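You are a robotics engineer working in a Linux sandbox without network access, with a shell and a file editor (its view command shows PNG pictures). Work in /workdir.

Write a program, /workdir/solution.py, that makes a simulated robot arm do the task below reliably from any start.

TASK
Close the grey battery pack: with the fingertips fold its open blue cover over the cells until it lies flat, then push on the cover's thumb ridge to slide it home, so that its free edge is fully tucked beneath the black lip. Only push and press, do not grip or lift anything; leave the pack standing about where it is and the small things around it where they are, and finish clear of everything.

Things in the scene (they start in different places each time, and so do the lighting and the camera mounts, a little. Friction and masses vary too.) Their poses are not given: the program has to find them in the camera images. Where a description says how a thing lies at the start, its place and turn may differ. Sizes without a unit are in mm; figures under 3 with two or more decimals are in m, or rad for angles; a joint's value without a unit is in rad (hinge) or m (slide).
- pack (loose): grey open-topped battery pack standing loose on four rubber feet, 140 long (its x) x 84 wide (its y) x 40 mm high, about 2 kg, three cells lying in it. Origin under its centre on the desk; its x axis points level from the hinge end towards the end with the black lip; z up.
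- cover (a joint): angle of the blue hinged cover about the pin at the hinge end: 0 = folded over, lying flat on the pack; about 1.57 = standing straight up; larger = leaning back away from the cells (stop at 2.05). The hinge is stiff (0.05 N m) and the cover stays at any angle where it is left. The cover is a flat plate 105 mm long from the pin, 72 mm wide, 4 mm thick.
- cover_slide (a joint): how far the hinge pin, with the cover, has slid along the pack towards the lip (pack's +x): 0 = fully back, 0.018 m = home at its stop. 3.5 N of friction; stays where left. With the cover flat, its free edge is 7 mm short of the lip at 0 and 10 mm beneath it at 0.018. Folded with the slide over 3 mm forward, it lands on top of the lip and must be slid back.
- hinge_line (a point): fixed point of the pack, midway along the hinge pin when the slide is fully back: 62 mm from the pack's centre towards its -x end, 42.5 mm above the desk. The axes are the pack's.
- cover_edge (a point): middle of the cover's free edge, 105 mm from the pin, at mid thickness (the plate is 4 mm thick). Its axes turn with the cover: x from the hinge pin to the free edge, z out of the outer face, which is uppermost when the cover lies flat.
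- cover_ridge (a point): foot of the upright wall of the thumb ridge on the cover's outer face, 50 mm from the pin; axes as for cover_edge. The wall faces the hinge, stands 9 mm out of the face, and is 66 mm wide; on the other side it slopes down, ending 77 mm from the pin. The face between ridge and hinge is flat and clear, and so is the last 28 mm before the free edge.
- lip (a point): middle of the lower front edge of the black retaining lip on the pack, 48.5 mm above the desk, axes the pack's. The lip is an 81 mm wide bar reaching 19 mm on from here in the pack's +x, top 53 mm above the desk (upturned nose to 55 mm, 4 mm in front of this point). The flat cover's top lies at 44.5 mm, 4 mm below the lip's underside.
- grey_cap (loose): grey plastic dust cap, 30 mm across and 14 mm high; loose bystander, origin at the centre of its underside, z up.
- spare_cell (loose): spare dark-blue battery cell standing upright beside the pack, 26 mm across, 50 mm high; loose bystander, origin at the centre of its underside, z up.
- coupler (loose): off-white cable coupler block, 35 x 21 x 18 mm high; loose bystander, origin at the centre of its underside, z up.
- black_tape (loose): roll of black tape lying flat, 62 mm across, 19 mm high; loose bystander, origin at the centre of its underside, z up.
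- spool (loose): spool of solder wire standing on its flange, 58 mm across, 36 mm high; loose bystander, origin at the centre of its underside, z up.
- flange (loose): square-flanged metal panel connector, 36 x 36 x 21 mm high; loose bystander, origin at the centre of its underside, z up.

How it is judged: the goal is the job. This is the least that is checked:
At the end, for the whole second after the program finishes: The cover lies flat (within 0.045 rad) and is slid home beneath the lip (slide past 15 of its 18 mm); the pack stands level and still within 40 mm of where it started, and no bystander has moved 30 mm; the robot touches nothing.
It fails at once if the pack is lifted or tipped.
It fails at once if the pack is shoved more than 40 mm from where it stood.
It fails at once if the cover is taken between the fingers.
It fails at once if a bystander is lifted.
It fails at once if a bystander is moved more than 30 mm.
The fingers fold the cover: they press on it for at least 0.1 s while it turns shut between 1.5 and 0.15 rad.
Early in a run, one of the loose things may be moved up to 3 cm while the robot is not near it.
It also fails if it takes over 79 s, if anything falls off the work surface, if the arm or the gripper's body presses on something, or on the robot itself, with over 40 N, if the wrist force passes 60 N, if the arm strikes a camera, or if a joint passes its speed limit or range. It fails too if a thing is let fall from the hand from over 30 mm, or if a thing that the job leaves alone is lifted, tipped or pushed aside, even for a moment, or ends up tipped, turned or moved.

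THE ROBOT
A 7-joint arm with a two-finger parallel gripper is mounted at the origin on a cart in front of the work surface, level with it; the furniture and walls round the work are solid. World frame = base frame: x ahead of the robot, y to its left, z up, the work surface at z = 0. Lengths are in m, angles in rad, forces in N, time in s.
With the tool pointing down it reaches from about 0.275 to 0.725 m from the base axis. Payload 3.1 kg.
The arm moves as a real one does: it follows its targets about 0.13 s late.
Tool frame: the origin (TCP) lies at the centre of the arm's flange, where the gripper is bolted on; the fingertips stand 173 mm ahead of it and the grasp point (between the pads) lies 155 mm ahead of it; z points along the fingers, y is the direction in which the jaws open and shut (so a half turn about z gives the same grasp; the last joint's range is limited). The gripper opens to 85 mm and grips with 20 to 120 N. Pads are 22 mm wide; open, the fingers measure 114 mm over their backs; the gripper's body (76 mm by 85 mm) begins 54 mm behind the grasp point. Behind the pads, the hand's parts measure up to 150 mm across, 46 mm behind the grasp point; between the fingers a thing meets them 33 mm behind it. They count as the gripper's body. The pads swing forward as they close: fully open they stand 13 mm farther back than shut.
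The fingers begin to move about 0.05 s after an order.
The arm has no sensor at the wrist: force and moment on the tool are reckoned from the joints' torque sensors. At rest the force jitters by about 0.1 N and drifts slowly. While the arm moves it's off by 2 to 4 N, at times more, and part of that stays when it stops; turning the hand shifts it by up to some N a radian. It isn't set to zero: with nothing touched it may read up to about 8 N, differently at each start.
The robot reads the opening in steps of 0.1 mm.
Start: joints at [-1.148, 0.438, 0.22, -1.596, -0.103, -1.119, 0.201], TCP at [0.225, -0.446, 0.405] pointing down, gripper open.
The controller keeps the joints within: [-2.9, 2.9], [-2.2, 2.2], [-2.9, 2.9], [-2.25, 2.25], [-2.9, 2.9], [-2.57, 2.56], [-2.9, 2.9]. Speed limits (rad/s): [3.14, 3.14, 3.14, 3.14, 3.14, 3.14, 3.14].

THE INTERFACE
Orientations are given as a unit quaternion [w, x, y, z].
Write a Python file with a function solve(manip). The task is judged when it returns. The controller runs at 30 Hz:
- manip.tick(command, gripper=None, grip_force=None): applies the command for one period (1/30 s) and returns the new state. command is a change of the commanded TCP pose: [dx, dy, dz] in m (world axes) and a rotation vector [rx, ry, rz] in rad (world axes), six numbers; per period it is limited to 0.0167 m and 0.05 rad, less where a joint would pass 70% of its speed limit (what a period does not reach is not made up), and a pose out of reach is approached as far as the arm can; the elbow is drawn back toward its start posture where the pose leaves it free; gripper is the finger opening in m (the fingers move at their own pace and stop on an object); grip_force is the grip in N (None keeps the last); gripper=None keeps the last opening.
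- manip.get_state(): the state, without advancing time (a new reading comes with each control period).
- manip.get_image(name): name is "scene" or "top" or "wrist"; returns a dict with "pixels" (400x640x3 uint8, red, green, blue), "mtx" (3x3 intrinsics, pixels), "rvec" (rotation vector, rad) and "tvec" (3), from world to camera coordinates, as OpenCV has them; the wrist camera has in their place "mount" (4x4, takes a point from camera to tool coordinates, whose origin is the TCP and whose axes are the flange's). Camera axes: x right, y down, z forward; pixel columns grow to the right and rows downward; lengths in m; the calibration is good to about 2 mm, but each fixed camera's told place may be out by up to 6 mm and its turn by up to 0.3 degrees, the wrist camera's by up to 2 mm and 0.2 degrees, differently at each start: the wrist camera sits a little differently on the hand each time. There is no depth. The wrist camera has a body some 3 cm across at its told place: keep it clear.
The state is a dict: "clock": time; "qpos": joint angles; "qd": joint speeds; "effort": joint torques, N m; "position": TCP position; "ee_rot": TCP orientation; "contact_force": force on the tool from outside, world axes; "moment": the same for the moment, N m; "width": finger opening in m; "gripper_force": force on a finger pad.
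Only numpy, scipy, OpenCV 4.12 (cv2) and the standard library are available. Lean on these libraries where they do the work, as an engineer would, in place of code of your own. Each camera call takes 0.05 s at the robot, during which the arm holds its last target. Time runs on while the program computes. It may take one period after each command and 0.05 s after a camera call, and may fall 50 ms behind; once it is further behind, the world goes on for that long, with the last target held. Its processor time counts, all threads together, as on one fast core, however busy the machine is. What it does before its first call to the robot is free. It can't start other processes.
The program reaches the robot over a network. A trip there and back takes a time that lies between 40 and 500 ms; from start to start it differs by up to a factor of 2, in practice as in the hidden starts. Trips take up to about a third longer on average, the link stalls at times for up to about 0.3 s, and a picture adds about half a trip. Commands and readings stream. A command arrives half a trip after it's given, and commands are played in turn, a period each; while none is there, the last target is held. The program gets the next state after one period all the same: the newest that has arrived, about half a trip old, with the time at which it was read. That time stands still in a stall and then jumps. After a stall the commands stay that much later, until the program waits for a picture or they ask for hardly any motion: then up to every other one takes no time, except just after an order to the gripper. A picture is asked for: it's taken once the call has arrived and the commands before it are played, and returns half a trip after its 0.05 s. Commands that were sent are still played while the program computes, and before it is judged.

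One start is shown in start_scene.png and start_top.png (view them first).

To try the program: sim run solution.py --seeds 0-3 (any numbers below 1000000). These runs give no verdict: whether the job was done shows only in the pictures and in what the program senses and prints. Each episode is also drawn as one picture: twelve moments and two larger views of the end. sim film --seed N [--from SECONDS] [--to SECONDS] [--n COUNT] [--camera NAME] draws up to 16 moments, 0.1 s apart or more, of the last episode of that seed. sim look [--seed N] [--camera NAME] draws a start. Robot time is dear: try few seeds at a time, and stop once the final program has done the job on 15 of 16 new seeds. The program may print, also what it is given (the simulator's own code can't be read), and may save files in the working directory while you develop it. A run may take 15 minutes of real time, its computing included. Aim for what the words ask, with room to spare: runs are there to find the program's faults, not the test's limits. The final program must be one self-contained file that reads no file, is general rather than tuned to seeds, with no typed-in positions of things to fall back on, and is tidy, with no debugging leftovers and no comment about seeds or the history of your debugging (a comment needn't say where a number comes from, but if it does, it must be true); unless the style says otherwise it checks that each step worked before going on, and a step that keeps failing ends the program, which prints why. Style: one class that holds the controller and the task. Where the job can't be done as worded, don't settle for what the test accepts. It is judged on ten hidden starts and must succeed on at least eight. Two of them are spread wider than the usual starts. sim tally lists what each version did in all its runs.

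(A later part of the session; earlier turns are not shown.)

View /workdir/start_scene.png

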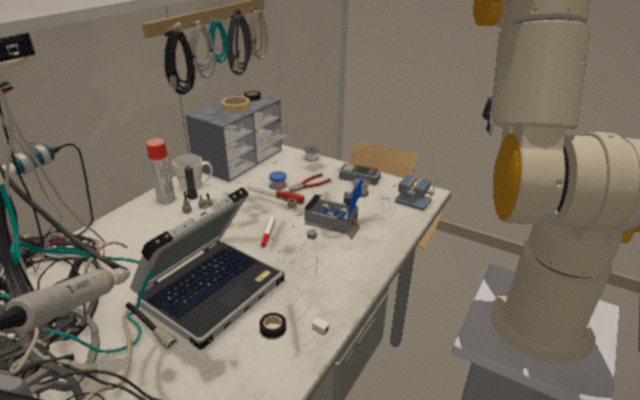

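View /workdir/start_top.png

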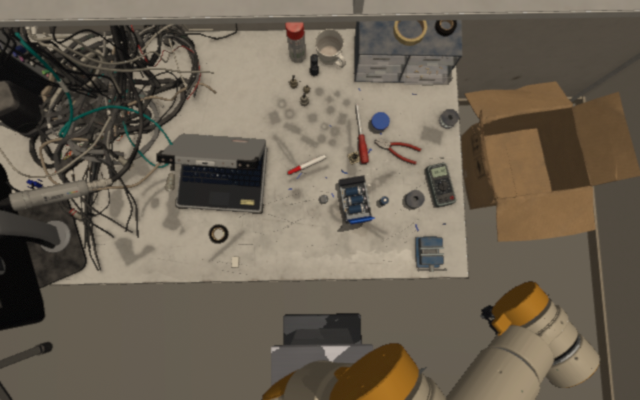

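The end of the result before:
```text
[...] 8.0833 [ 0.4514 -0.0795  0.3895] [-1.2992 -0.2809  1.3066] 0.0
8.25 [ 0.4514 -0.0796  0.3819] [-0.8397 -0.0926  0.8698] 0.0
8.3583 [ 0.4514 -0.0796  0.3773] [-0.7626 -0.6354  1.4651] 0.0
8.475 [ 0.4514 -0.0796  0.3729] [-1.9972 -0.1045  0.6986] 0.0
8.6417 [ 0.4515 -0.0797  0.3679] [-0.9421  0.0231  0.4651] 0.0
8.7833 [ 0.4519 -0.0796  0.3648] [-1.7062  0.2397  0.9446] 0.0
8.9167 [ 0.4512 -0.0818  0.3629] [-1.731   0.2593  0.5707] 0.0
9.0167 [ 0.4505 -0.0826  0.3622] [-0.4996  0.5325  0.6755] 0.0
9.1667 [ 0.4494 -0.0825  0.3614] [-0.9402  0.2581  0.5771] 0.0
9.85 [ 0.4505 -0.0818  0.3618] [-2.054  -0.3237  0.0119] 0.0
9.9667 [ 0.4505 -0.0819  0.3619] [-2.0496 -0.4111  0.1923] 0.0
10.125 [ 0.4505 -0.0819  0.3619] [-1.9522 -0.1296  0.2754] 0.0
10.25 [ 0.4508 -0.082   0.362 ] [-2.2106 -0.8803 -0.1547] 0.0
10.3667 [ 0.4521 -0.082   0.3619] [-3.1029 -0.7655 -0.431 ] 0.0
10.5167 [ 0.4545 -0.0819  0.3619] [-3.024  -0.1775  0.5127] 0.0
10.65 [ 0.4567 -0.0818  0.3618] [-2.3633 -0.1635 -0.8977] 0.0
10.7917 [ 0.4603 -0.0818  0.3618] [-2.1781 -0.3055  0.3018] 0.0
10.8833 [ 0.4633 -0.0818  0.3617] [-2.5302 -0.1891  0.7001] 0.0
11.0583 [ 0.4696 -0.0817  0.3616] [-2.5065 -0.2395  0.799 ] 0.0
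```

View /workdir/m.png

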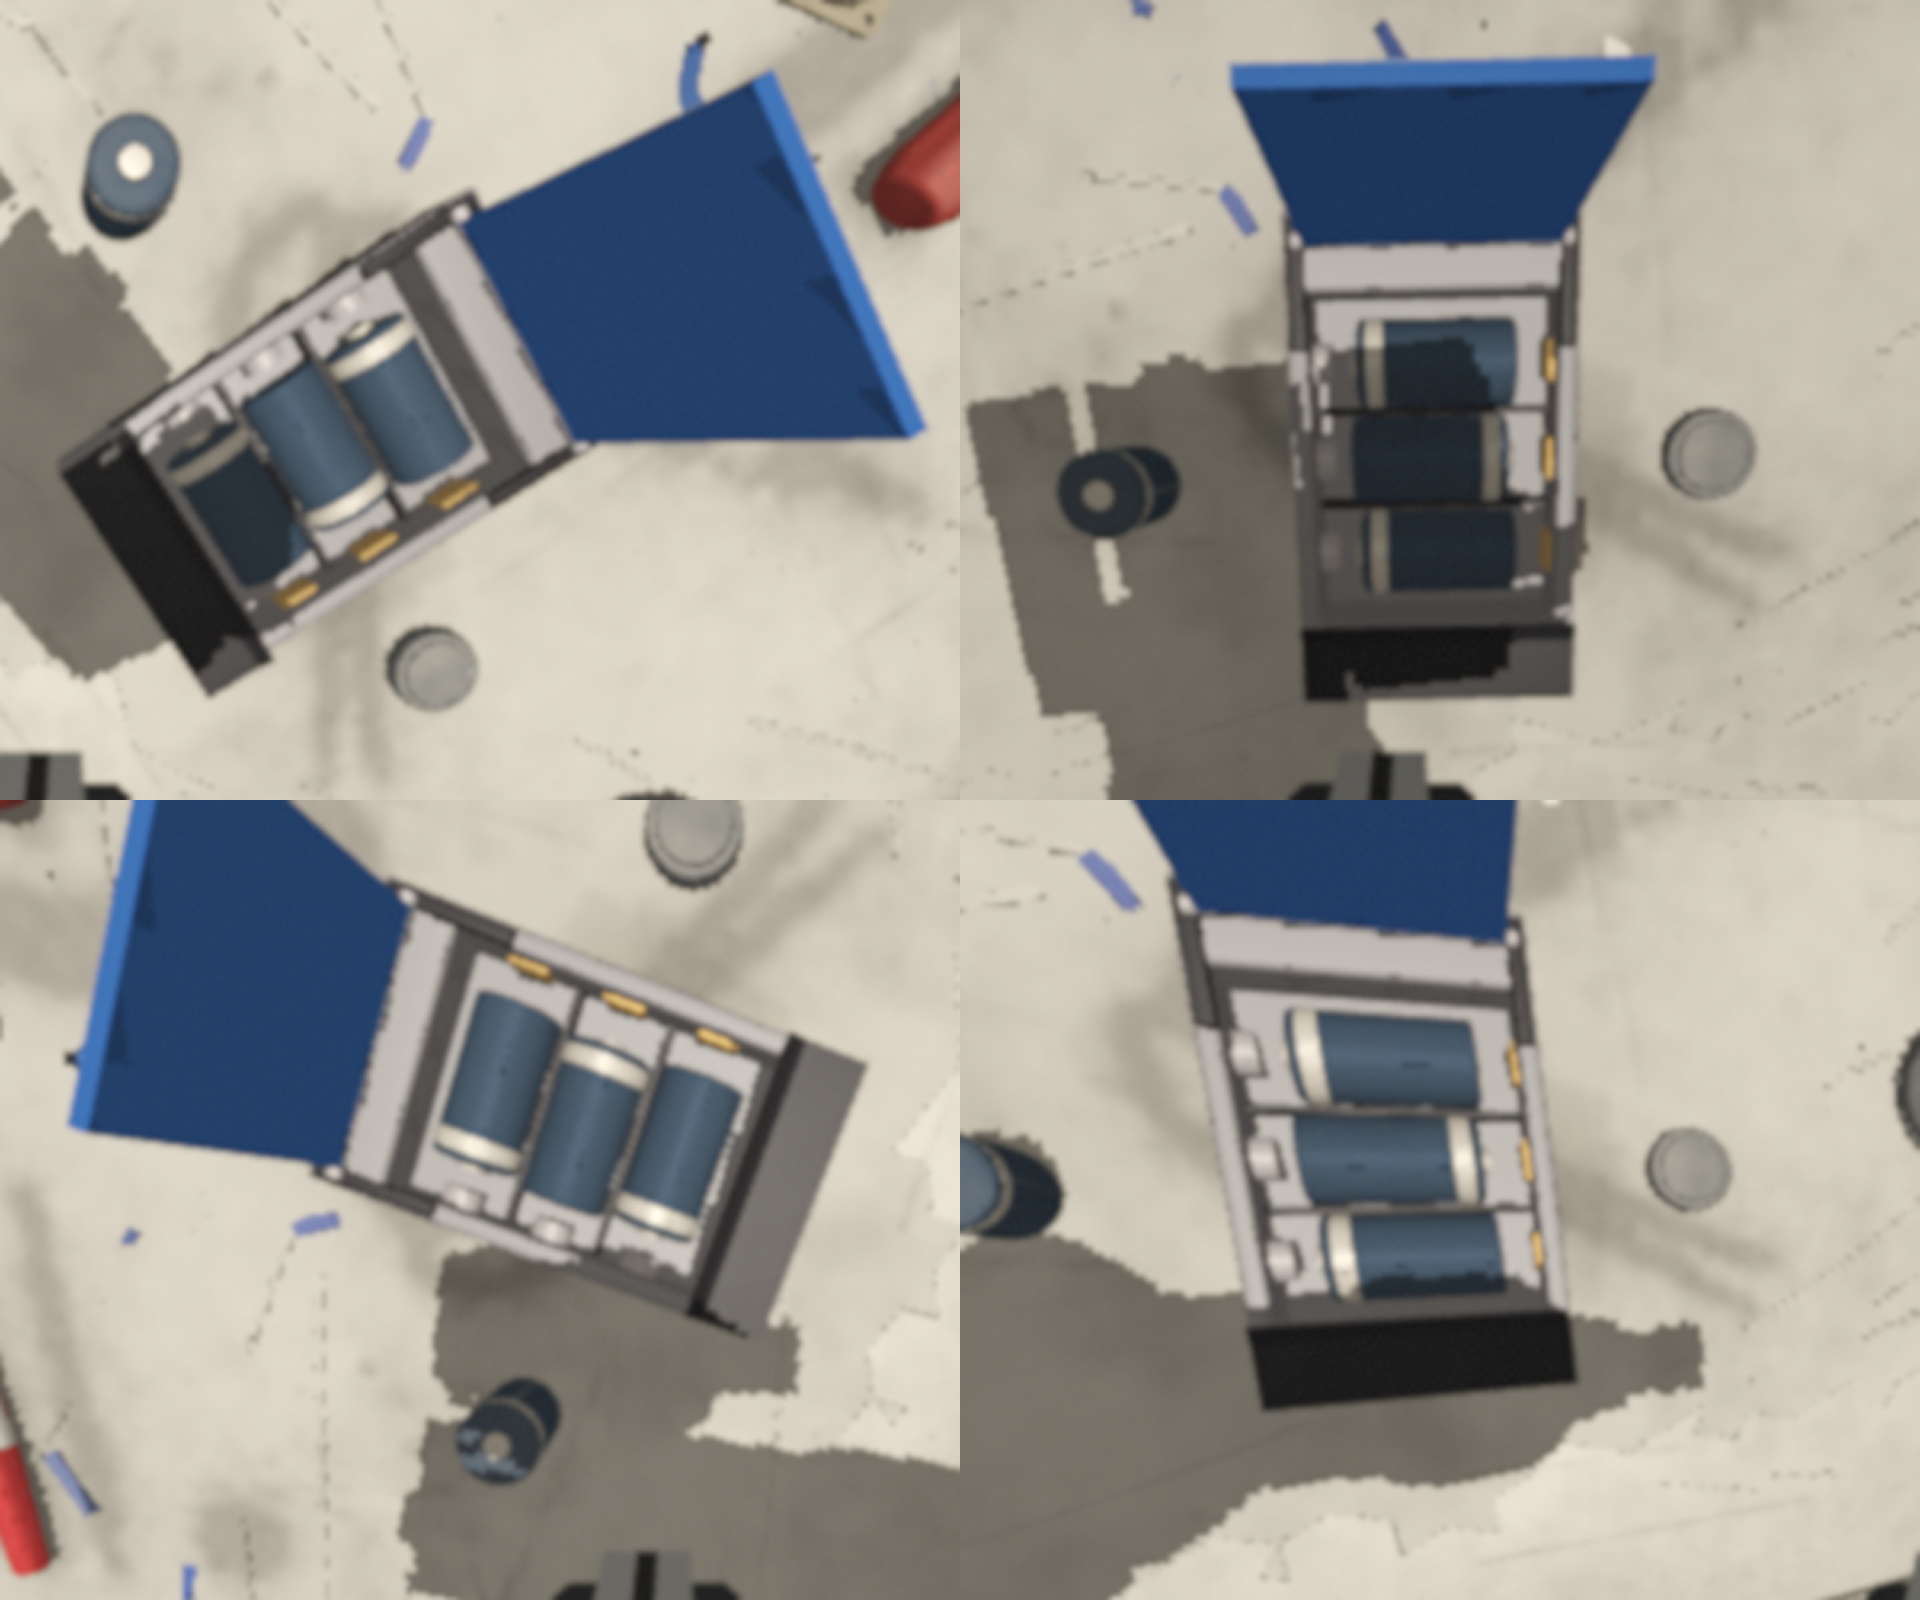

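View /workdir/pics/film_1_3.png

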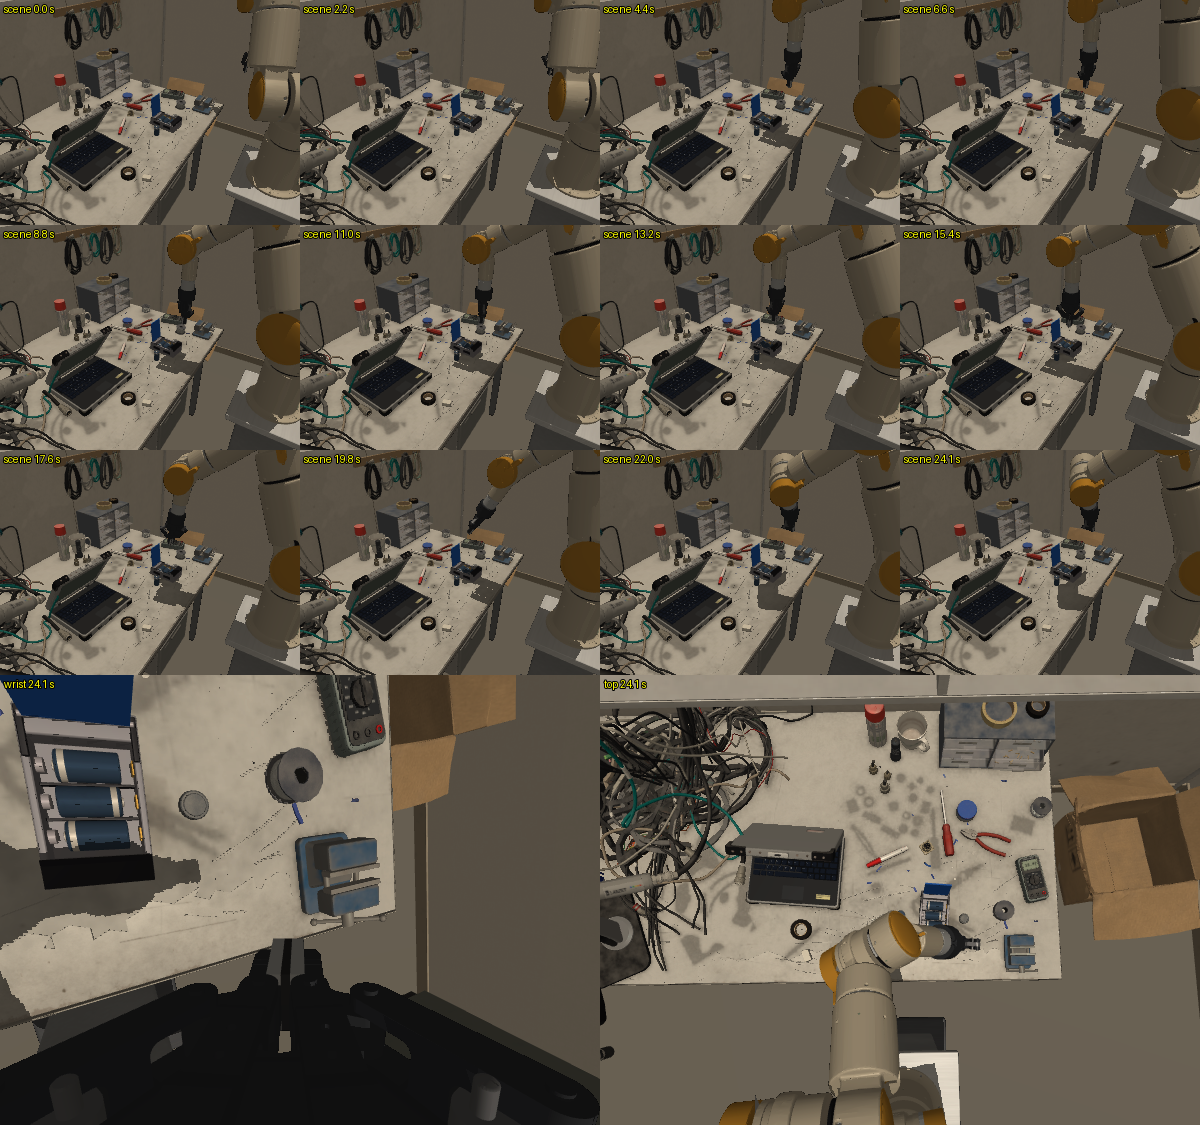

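```bash
cd /workdir; cat > solution.py <<'E'
"""Close the battery pack: fold its cover flat with the shut fingertips, then slide it home."""
from typing import NamedTuple

import cv2
import numpy as np
from scipy.optimize import least_squares
from scipy.spatial.transform import Rotation

# The pack, in its own frame (m, rad).
PIN_X, PIN_Z = -0.062, 0.0425
COVER_LENGTH, COVER_HALF_WIDTH, COVER_HALF_THICKNESS = 0.105, 0.036, 0.002
COVER_TOP = PIN_Z + COVER_HALF_THICKNESS
MAX_ANGLE, TRAVEL = 2.05, 0.018
RIDGE_WALL, RIDGE_END, RIDGE_HEIGHT = 0.050, 0.077, 0.009
NOSE_X, NOSE_Z, LIP_END_X, LIP_TOP, LIP_HALF_WIDTH = 0.046, 0.055, 0.069, 0.053, 0.0405

# The robot.
RATE = 30
TIP_AHEAD, TIP_HALF_WIDTH = 0.173, 0.011
REACH = (0.275, 0.725)


class Failure(Exception):
    """A step that cannot be completed; the message says why."""


class Pack(NamedTuple):
    """Where the pack stands and how its cover lies."""
    x: float
    y: float
    yaw: float
    angle: float
    slide: float

    def to_world(self, points):
        c, s = np.cos(self.yaw), np.sin(self.yaw)
        return np.asarray(points) @ [[c, s, 0], [-s, c, 0], [0, 0, 1]] + [self.x, self.y, 0]

    def cover_to_world(self, points):
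        c, s = np.cos(self.angle), np.sin(self.angle)
        turned = np.asarray(points) @ [[c, 0, s], [0, 1, 0], [-s, 0, c]]
        return self.to_world(turned + [PIN_X + self.slide, 0, PIN_Z])

    @property
    def axis(self):
        return np.array([np.cos(self.yaw), np.sin(self.yaw), 0.0])


class View:
    """A picture with its camera: world point p lies at rot @ p + shift in camera axes."""

    def __init__(self, image, rot, shift):
        self.mtx, self.rot, self.shift = np.asarray(image["mtx"]), rot, shift
        red, green, blue = cv2.split(np.asarray(image["pixels"]).astype(np.float32))
        self.grey = (red + green + blue) / 3
        self.blueness = blue - red
        self.cover_mask = ((blue > 1.9 * red + 5) & (blue > 1.4 * green)).astype(np.uint8)

    def project(self, points):
        p = (points @ self.rot.T + self.shift) @ self.mtx.T
        return p[..., :2] / p[..., 2:]


def sample(channel, pixels):
    return cv2.remap(channel, pixels.astype(np.float32), None, cv2.INTER_LINEAR,
                     borderMode=cv2.BORDER_REPLICATE)


def wrap(angle):
    return (angle + np.pi) % (2 * np.pi) - np.pi


COVER_CORNERS = np.array([(u, y, w) for u in (0, COVER_LENGTH)
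                          for y in (-COVER_HALF_WIDTH, COVER_HALF_WIDTH)
                          for w in (-COVER_HALF_THICKNESS, COVER_HALF_THICKNESS)])
LIP_CORNERS = np.array([(NOSE_X, -LIP_HALF_WIDTH, NOSE_Z), (LIP_END_X, -LIP_HALF_WIDTH, LIP_TOP),
                        (LIP_END_X, LIP_HALF_WIDTH, LIP_TOP), (NOSE_X, LIP_HALF_WIDTH, NOSE_Z)])
E
cat > off1.py <<'E'
from solution import *
import pickle
ims,log=pickle.load(open('d/probe.pkl','rb'))
def mk(n,im,s):
    if n!='wrist': return View(im,cv2.Rodrigues(im['rvec'])[0],im['tvec'])
    Rm=Rotation.from_quat(np.roll(s['ee_rot'],-1)).as_matrix(); M=im['mount']
    Rc=Rm@M[:3,:3]; c=s['position']+Rm@M[:3,3]
    return View(im,Rc.T,-Rc.T@c)
V=[mk(*i) for i in ims]
if __name__=='__main__':
  def cost(p,v):
    m=np.zeros((400,640),np.uint8)
    cv2.fillConvexPoly(m,cv2.convexHull(np.round(v.project(Pack(*p,0).cover_to_world(COVER_CORNERS))*16).astype(np.int32)),1,shift=4)
    return (m!=v.cover_mask).sum()
  from scipy.optimize import minimize
  out=[]
  for i in (6,7,8,9):
    p=np.array([.5,-.09,3.1,1.8])
    for k in range(3): p=minimize(lambda p:cost(p,V[i]),p,method='Nelder-Mead',options=dict(initial_simplex=np.vstack([p,p+np.diag([.01,.01,.1,.1])]))).x
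    print(p)
    g=np.stack(np.meshgrid(np.arange(-90,90,.2),np.arange(-60,60,.2),[40.]),-1)[:,:,0]/1000
    r=sample(ims[i][1]['pixels'][...,::-1].copy(),V[i].project(Pack(*p,0).to_world(g)))
    for x in range(0,900,50): r[::6,x]=(0,0,255)
    for y in range(0,600,50): r[y,::6]=(0,0,255)
    out.append(r)
  cv2.imwrite('m.png',np.vstack([np.hstack(out[:2]),np.hstack(out[2:])]))
E
python off1.py
```

View /workdir/m.png

```text
[ 0.54587222 -0.09703239  3.06803307  1.65474047]
[ 0.54568836 -0.09858433  3.05733455  1.65508005]
[ 0.54569107 -0.09968407  3.0551118   1.64731924]
[ 0.54711068 -0.09781014  3.05588328  1.63761704]
```

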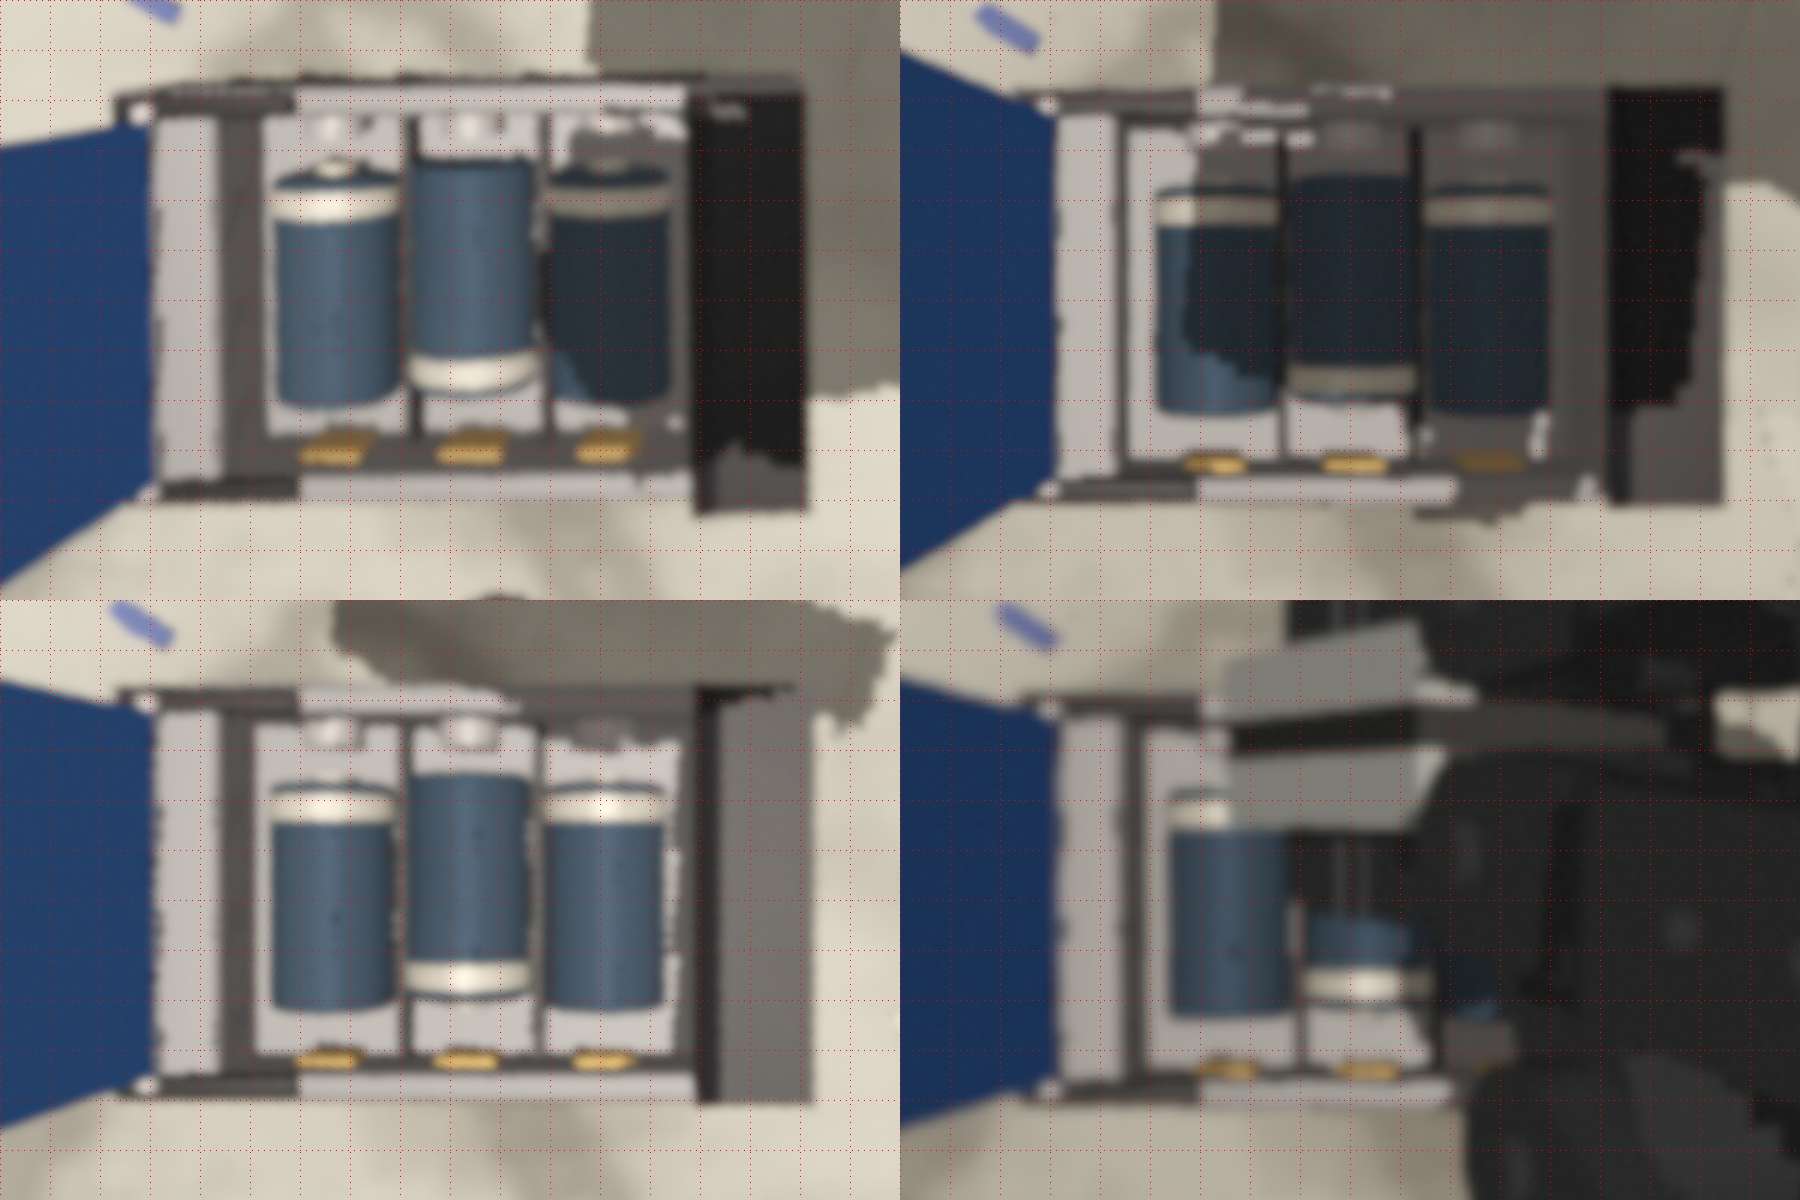

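```bash
cd /workdir; cat >> solution.py <<'E'
CELL_X, CELL_HALF_SIZE = (-0.023, 0.004, 0.031), (0.012, 0.023)


def cover_outline(view, pack):
    """The cover's silhouette: the corners that lie on it, in order, and their pixels."""
    pixels = view.project(pack.cover_to_world(COVER_CORNERS)).astype(np.float32)
    order = cv2.convexHull(pixels, returnPoints=False)[:, 0]
    return COVER_CORNERS[order], pixels[order]


def cover_overlap(view, pack, mask, margin=8):
    """Intersection over union of the predicted cover and the mask's pixels around it."""
    outline = cover_outline(view, pack)[1]
    low = np.maximum(outline.min(0) - margin, 0).astype(int)
    high = np.maximum(outline.max(0) + margin, 0).astype(int)
    seen = mask[low[1]:high[1], low[0]:high[0]]
    if not seen.any():
        return 0.0
    drawn = np.zeros_like(seen)
    cv2.fillConvexPoly(drawn, np.round((outline - low) * 16).astype(np.int32), 1, shift=4)
    return np.count_nonzero(seen & drawn) / np.count_nonzero(seen | drawn)


def pack_template(yaw, cell):
    """The open pack from above on a pale desk, as (brightness, blueness)."""
    along = np.arange(-0.081, 0.0811, cell)
    wx, wy = np.meshgrid(along, along)
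    x, y = wx * np.cos(yaw) + wy * np.sin(yaw), wy * np.cos(yaw) - wx * np.sin(yaw)
    template = np.full(x.shape + (2,), (160, -20), np.float32)
    template[(abs(x) < 0.070) & (abs(y) < 0.042)] = (100, -5)
    template[(x > NOSE_X) & (x < LIP_END_X) & (abs(y) < LIP_HALF_WIDTH)] = (40, -5)
    for centre in CELL_X:
        template[(abs(x - centre) < CELL_HALF_SIZE[0]) & (abs(y) < CELL_HALF_SIZE[1])] = (55, 25)
    return cv2.GaussianBlur(template, (0, 0), 0.7)


def find_pack(top, scene, cell=0.003):
    """Rough pose from the fixed cameras: places like the pack's body, ranked by their blue cover."""
    xs, ys = np.arange(0.2, REACH[1] + 0.12, cell), np.arange(-0.6, 0.6, cell)
    grid = np.stack(np.meshgrid(xs, ys, [PIN_Z]), -1)[:, :, 0]
    plan = sample(cv2.merge([top.grey, top.blueness]), top.project(grid))
    yaws = np.radians(np.arange(0, 360, 6))
    scores = np.array([cv2.matchTemplate(plan, pack_template(yaw, cell), cv2.TM_CCOEFF_NORMED)
                       for yaw in yaws])
    inset = (len(xs) - scores.shape[2]) // 2
    ranked = []
    for _ in range(16):
        k, row, col = np.unravel_index(scores.argmax(), scores.shape)
        for angle in np.linspace(1.0, MAX_ANGLE, 15):
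            pack = Pack(xs[col + inset], ys[row + inset], wrap(yaws[k]), angle, 0.0)
            blue = np.mean([cover_overlap(v, pack, v.cover_mask) for v in (top, scene)])
            ranked.append((scores[k, row, col] + blue, pack))
        similar = abs(wrap(yaws - yaws[k])) < 0.8
        scores[similar, max(row - 8, 0):row + 9, max(col - 8, 0):col + 9] = -1
    return max(ranked)


def match_cover(view, guess):
    """Shift the guess onto the blue patch that is most like the cover, trying every angle."""
    count, labels, stats, centres = cv2.connectedComponentsWithStats(view.cover_mask)
    best = (0.0, guess)
    for patch in np.flatnonzero(stats[1:, cv2.CC_STAT_AREA] > 300) + 1:
        mask = (labels == patch).astype(np.uint8)
        for angle in np.linspace(0, MAX_ANGLE, 30):
            pack = guess._replace(angle=angle)
            moments = cv2.moments(cover_outline(view, pack)[1])
            centre = np.array([moments["m10"], moments["m01"]]) / moments["m00"]
            height = PIN_Z + np.sin(angle) * COVER_LENGTH / 2
            shift = view.on_level(centres[patch], height) - view.on_level(centre, height)
            if np.linalg.norm(shift) < 0.055:
                pack = pack._replace(x=pack.x + shift[0], y=pack.y + shift[1])
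                best = max(best, (cover_overlap(view, pack, mask, margin=100), pack))
    return best


class Edges(NamedTuple):
    """Points of the model's outline, with the outward normal and the edge found for each."""
    points: np.ndarray
    normals: np.ndarray
    pixels: np.ndarray
    strength: np.ndarray


def trace_edges(view, corners, to_world, channel, radius, hidden_by=None):
    """Look across each side of a polygon for the steepest outward fall of the channel."""
    outline = view.project(to_world(corners))
    points, normals = [], []
    for i in range(len(corners)):
        side = outline[i] - outline[i - 1]
        length = np.linalg.norm(side)
        normal = np.array([side[1], -side[0]]) / max(length, 1e-9)
        normal *= np.sign(normal @ (outline[i] - outline.mean(0)))
        for t in np.arange(4, length - 3, 3) / length:
            points.append(corners[i - 1] + t * (corners[i] - corners[i - 1]))
            normals.append(normal)
    points, normals = np.array(points), np.array(normals)
    pixels = view.project(to_world(points))
    offsets = np.arange(-radius - 1, radius + 1.01, 0.25)
    profile = sample(channel, pixels[:, None] + offsets[:, None] * normals[:, None])
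    fall = profile[:, :-8] - profile[:, 8:]
    pixels = pixels + offsets[4:-4][fall.argmax(1), None] * normals
    keep = np.ones(len(points), bool)
    if hidden_by is not None:
        keep = np.array([cv2.pointPolygonTest(hidden_by, tuple(p), True) < -3
                         for p in view.project(to_world(points))])
    return Edges(points[keep], normals[keep], pixels[keep], fall.max(1)[keep])


def cover_edges(view, pack, radius):
    lip = view.project(pack.to_world(LIP_CORNERS)).astype(np.float32)
    return trace_edges(view, cover_outline(view, pack)[0], pack.cover_to_world, view.blueness,
                       radius, hidden_by=lip)


def lip_edges(view, pack, radius):
    return trace_edges(view, LIP_CORNERS, pack.to_world, view.darkness, radius)


def refine(view, pack, radius, with_lip):
    """One round of fitting the model to the edges near it; returns it with the share that fits."""
    cover = cover_edges(view, pack, radius)
    lip = lip_edges(view, pack, radius)

    def misfit(edges, to_world):
        return ((view.project(to_world(edges.points)) - edges.pixels) * edges.normals).sum(1)

    def residuals(values):
        trial = Pack(*values)
        second = misfit(lip, trial.to_world) if with_lip else [1e3 * (trial.slide - pack.slide)]
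        return np.r_[misfit(cover, trial.cover_to_world), second]

    fit = least_squares(residuals, pack, loss="cauchy", f_scale=radius / 4, max_nfev=12,
                        x_scale=[1e-3, 1e-3, 0.01, 0.01, 1e-3])
    pack = Pack(*fit.x)
    return pack, min(np.mean(abs(misfit(cover, pack.cover_to_world)) < 1.2),
                     np.mean(abs(misfit(lip, pack.to_world)) < 1.2))


def fit_pack(view, guess):
    """Pose, cover angle and slide from one wrist picture, and the share of edges that agree."""
    overlap, pack = match_cover(view, guess)
    if overlap < 0.5:
        return guess, 0.0
    for radius in (12, 8, 4):
        pack, _ = refine(view, pack, radius, with_lip=False)
    trials = []
    for slide in np.arange(-0.002, TRAVEL + 0.003, 0.001):
        back = (slide - pack.slide) * pack.axis
        trials.append(pack._replace(x=pack.x - back[0], y=pack.y - back[1], slide=slide))
    pack = max(trials, key=lambda trial: lip_edges(view, trial, 1).strength.mean())
    for radius in (4, 2, 2):
        pack, agreement = refine(view, pack, radius, with_lip=True)
    return pack, agreement


def tool_rotation(heading):
    """Tool pointing down with its x axis, the camera's side, towards the heading."""
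    return Rotation.from_euler("xz", [np.pi, heading])


class PackCloser:
    """Steers the midpoint of the shut fingertips, tool pointing down, through the job."""

    TRAVEL_HEIGHT = 0.19

    def __init__(self, manip):
        self.manip = manip
        self.state = manip.get_state()
        self.tip, self.rotation = self.measured_pose()
        self.heading = self.measured_heading()
        self.forces = [self.state["contact_force"]]
        self.pack = None

    # Sensing and motion

    def measured_pose(self):
        rotation = Rotation.from_quat(np.roll(self.state["ee_rot"], -1))
        return self.state["position"] + rotation.apply([0, 0, TIP_AHEAD]), rotation

    def measured_heading(self):
        x_axis = self.measured_pose()[1].apply([1, 0, 0])
        return np.arctan2(x_axis[1], x_axis[0])

    def force(self, periods=4):
        return np.mean(self.forces[-periods:], axis=0)

    def step(self, tip, rotation):
        lever = [0, 0, TIP_AHEAD]
        shift = (tip - rotation.apply(lever)) - (self.tip - self.rotation.apply(lever))
        turn = (rotation * self.rotation.inv()).as_rotvec()
        self.state = self.manip.tick(np.r_[shift, turn], gripper=0.0)
        self.tip, self.rotation = np.array(tip), rotation
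        self.forces.append(self.state["contact_force"])

    def hold(self, seconds):
        for _ in range(round(seconds * RATE)):
            self.step(self.tip, self.rotation)

    def picture(self, name):
        image = self.manip.get_image(name)
        self.hold(1 / RATE)
        if name != "wrist":
            return View(image, Rotation.from_rotvec(image["rvec"]).as_matrix(), np.asarray(image["tvec"]))
        tool, mount = self.measured_pose()[1].as_matrix(), np.asarray(image["mount"])
        rot = (tool @ mount[:3, :3]).T
        return View(image, rot, -rot @ (self.state["position"] + tool @ mount[:3, 3]))

    def settle(self):
        """Wait until every command has been played; a picture call does not return before."""
        self.hold(0.4)
        return self.picture("wrist")

    def move(self, path, speed, heading=None, stop=None):
        """Follow a polyline with soft ends; returns True if the stop test cut it short."""
        points = np.vstack([self.tip, path])
        along = np.r_[0, np.cumsum(np.linalg.norm(np.diff(points, axis=0), axis=1))]
        turn = 0.0 if heading is None else heading - self.heading
        ramp = int(np.clip(speed * 80, 2, 15))
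        cruise = int(np.ceil(RATE * max(along[-1] / speed, abs(turn) / 1.1, 0.1)))
        progress = np.cumsum(np.convolve(np.ones(cruise), np.ones(ramp))) / (cruise * ramp)
        first = self.heading
        tilt = (self.rotation * tool_rotation(first).inv()).as_rotvec()
        for share in progress:
            self.heading = first + share * turn
            rotation = Rotation.from_rotvec((1 - share) * tilt) * tool_rotation(self.heading)
            self.step([np.interp(share * along[-1], along, c) for c in points.T], rotation)
            if stop is not None and stop():
                return True
        return False

    def trim(self):
        """At rest and touching nothing, take out the difference between command and arm."""
        goal = self.tip
        self.tip, self.rotation = self.measured_pose()
        self.move([goal], 0.03)

    def face(self, direction, prefer=0.0):
        """The heading along this line that suits the last joint, without winding it up."""
        outward = np.arctan2(self.pack.y, self.pack.x)
        offset = wrap(direction - outward)
        if abs(offset) > np.pi / 2 + prefer:
            offset = wrap(offset + np.pi)
        return outward + offset

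    def at(self, x, z):
        return self.pack.to_world([x, 0, z])

    def rise(self, height):
        if self.tip[2] < height:
            self.move([[*self.tip[:2], height]], 0.12)

    def look(self, heading, height, x):
        self.rise(height)
        camera_side = tool_rotation(heading).apply([0.06, 0, 0])
        self.move([self.at(x, height) - camera_side], 0.25, heading)
        view = self.settle()
        pack, agreement = fit_pack(view, self.pack)
        print(self.state["clock"], np.round(pack, 4), agreement, self.measured_pose()[0] - self.tip)
        self.trim()
        self.pack = pack

    def run(self):
        score, self.pack = find_pack(self.picture("top"), self.picture("scene"))
        print(score, np.round(self.pack, 4))
        self.look(self.face(self.pack.yaw + np.pi / 2), self.TRAVEL_HEIGHT, 0.01)
        self.look(self.face(self.pack.yaw + np.pi / 2), self.TRAVEL_HEIGHT, 0.0)
        work = self.face(self.pack.yaw)
        pin = PIN_X + self.pack.slide
        path = []
        for a in np.linspace(self.pack.angle + 0.2, 0.03, 40):
            r = np.interp(a, [0.1, 0.8], [0.099, 0.090])
            path.append(self.at(pin + r * np.cos(a) - 0.002 * np.sin(a) - TIP_HALF_WIDTH - 0.012 * max(-np.cos(a), 0),
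                                PIN_Z + r * np.sin(a) + 0.002 * np.cos(a)))
        self.move([[*path[0][:2], self.TRAVEL_HEIGHT]], 0.15, work)
        self.move(path[:1], 0.08)
        self.move(path, 0.06)
        self.settle()
        f0 = self.force()
        print("touch", self.state["clock"])
        self.move([self.tip - [0, 0, 0.006]], 0.003, stop=lambda: (self.force() - f0)[2] > 4)
        self.settle()
        print(self.measured_pose()[0], self.tip, self.force() - f0)
        self.look(work, 0.14, 0.0)
        x = PIN_X + self.pack.slide + RIDGE_WALL - TIP_HALF_WIDTH
        self.move([self.at(x - 0.008, 0.075)], 0.1)
        self.move([self.at(x - 0.008, COVER_TOP + 0.003)], 0.04)
        self.settle()
        f0 = self.force()
        print("slide", self.state["clock"])
        self.move([self.at(PIN_X + TRAVEL + RIDGE_WALL - TIP_HALF_WIDTH + 0.004, COVER_TOP + 0.003)], 0.008)
        self.settle()
        print(self.measured_pose()[0], self.tip, self.force() - f0)
        self.move([self.tip - 0.008 * self.pack.axis], 0.03)
        self.look(work, 0.14, 0.0)


def solve(manip):
    PackCloser(manip).run()
E
python - <<'E'
s=open('solution.py').read()
s=s.replace("""        self.blueness = blue - red
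""","""        self.darkness = -np.log(self.grey + 20)
        self.blueness = blue - red
""").replace("""        return p[..., :2] / p[..., 2:]
""","""        return p[..., :2] / p[..., 2:]

    def on_level(self, pixel, height):
        \"\"\"The point at this height that the pixel shows.\"\"\"
        eye = -self.rot.T @ self.shift
        ray = self.rot.T @ np.linalg.solve(self.mtx, [*pixel, 1])
        return eye + ray * (height - eye[2]) / ray[2]
""")
open('solution.py','w').write(s)
E
for s in $(seq 100 139); do sim look --seed $s --camera top >/dev/null; done
cat > off2.py <<'E'
from off1 import *
import time,glob
np.set_printoptions(precision=4,suppress=True)
t=time.process_time(); sc,g=find_pack(V[0],V[1]); print(sc,np.array(g),time.process_time()-t)
for i in (6,7,8,9):
  for d in ((0,0,0),(.03,0,.1),(-.02,.025,-.1)):
    t=time.process_time(); p,a=fit_pack(V[i],g._replace(x=g.x+d[0],y=g.y+d[1],yaw=g.yaw+d[2])); print(i,np.array(p),a,time.process_time()-t)
out=[]
for i in list(range(1,9))+list(range(11,51)):
    im=dict(ims[0][1]); b=cv2.imread(f'pics/look_{i}.png'); im['pixels']=b[...,::-1]; v=mk('top',im,None)
    sc,g=find_pack(v,v); print(i,round(sc,2),np.array(g))
    cv2.polylines(b,[v.project(g.to_world(LIP_CORNERS)).round().astype(np.int32)],True,(0,255,0))
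    cv2.polylines(b,[cover_outline(v,g)[1].round().astype(np.int32)],True,(0,255,255))
    out.append(cv2.resize(b[130:290,240:440],None,fx=1.2,fy=1.2))
cv2.imwrite('m.png',np.vstack([np.hstack(out[i:i+8]) for i in range(0,48,8)]))
E
python off2.py
```

View /workdir/m.png

```text
1.3357931044640972 [ 0.542  -0.099  -3.1416  1.675   0.    ] 0.3783541909999999
6 [ 0.5439 -0.0965 -3.2329  1.6673 -0.0011] 0.751937984496124 0.0469302949999999
6 [ 0.544  -0.0965 -3.2332  1.6675 -0.0009] 0.751937984496124 0.04434371700000006
6 [ 0.544  -0.0965 -3.2327  1.6677 -0.0009] 0.751937984496124 0.045611544000000004
7 [ 0.544  -0.0978 -3.2258  1.6713 -0.0007] 0.9411764705882353 0.03403333900000005
7 [ 0.544  -0.0978 -3.226   1.6712 -0.0007] 0.9411764705882353 0.034577215999999966
7 [ 0.544  -0.0978 -3.2258  1.6712 -0.0007] 0.9411764705882353 0.03447395500000017
8 [ 0.5438 -0.0986 -3.2306  1.6657 -0.0008] 0.736 0.0390968599999999
8 [ 0.6335 -0.1043 -3.2297  0.5545  0.0181] 0.6103896103896104 0.04626639499999996
8 [ 0.5438 -0.0986 -3.2312  1.6657 -0.0008] 0.744 0.04067054999999997
9 [ 0.5423 -0.0974 -3.2232  1.6626 -0.0035] 0.5614035087719298 0.036517358
9 [ 0.542  -0.0979 -3.2295  1.662  -0.0038] 0.631578947368421 0.03847896900000003
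9 [ 0.5421 -0.0973 -3.2251  1.662  -0.0038] 0.6491228070175439 0.0364923570000002
1 1.38 [ 0.569   0.093  -2.7227  1.9     0.    ]
2 1.51 [ 0.56   -0.057   1.1519  1.825   0.    ]
3 1.26 [ 0.542  -0.099  -3.1416  1.675   0.    ]
4 1.33 [ 0.449 -0.024 -1.885  1.825  0.   ]
5 0.78 [ 0.635  -0.366  -2.8274  2.05    0.    ]
6 1.06 [0.491  0.048  1.0472 1.975  0.    ]
7 1.4 [ 0.512  -0.036  -2.8274  1.975   0.    ]
8 0.76 [ 0.641  -0.36   -2.8274  2.05    0.    ]
11 0.78 [ 0.62   -0.351  -2.9322  2.05    0.    ]
12 1.37 [ 0.539  -0.012  -2.0944  1.675   0.    ]
13 1.35 [ 0.53   -0.006  -0.9425  1.9     0.    ]
14 1.63 [ 0.569  -0.051  -0.5236  1.675   0.    ]
15 0.84 [ 0.644  -0.399  -2.9322  2.05    0.    ]
16 1.47 [ 0.596  -0.021  -0.1047  1.75    0.    ]
17 1.32 [ 0.452  -0.021   2.0944  1.75    0.    ]
18 1.47 [ 0.587  -0.156  -0.3142  1.975   0.    ]
19 1.37 [ 0.494  -0.036  -2.3038  1.75    0.    ]
20 0.75 [ 0.608  -0.381  -2.8274  2.05    0.    ]
21 1.33 [ 0.515  -0.018   0.5236  1.675   0.    ]
22 1.47 [0.473  0.009  1.2566 1.75   0.    ]
23 1.35 [ 0.551  -0.021  -1.6755  1.6     0.    ]
24 1.21 [ 0.473  -0.135   0.8378  1.75    0.    ]
25 1.43 [ 0.5    -0.078  -0.8378  1.675   0.    ]
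26 0.96 [0.524 0.051 0.    1.6   0.   ]
27 0.82 [ 0.608  -0.357  -2.9322  2.05    0.    ]
28 0.83 [ 0.632  -0.39   -2.9322  2.05    0.    ]
29 1.49 [ 0.47   -0.051   2.1991  1.75    0.    ]
30 1.47 [ 0.431   0.129  -1.3614  1.      0.    ]
31 1.45 [ 0.521 -0.105  0.     1.825  0.   ]
32 1.44 [ 0.479  -0.021  -2.7227  1.75    0.    ]
33 0.85 [ 0.515  -0.087   0.1047  1.525   0.    ]
34 1.49 [ 0.44   -0.168   0.8378  1.675   0.    ]
35 0.8 [ 0.617  -0.393  -2.8274  2.05    0.    ]
36 0.79 [ 0.641  -0.399  -2.9322  2.05    0.    ]
37 1.37 [ 0.518   0.024  -2.5133  1.675   0.    ]
38 0.79 [ 0.644  -0.39   -2.9322  2.05    0.    ]
39 1.55 [ 0.641  -0.057  -3.1416  1.      0.    ]
40 1.52 [ 0.527  -0.156   1.7802  1.      0.    ]
41 1.4 [ 0.569  -0.171   1.4661  1.      0.    ]
42 1.34 [ 0.581 -0.033 -0.733  1.6    0.   ]
43 1.44 [ 0.524   0.06   -2.0944  1.675   0.    ]
44 0.89 [ 0.602  -0.039   0.1047  1.825   0.    ]
45 1.25 [ 0.572  -0.105  -1.2566  1.75    0.    ]
46 1.33 [ 0.56   -0.138   1.7802  1.675   0.    ]
47 0.81 [ 0.626  -0.366  -2.9322  2.05    0.    ]
48 1.47 [ 0.617  -0.168  -1.5708  1.75    0.    ]
49 0.77 [ 0.62   -0.366  -2.8274  2.05    0.    ]
50 1.42 [ 0.509 -0.132  0.733  1.75   0.   ]
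```

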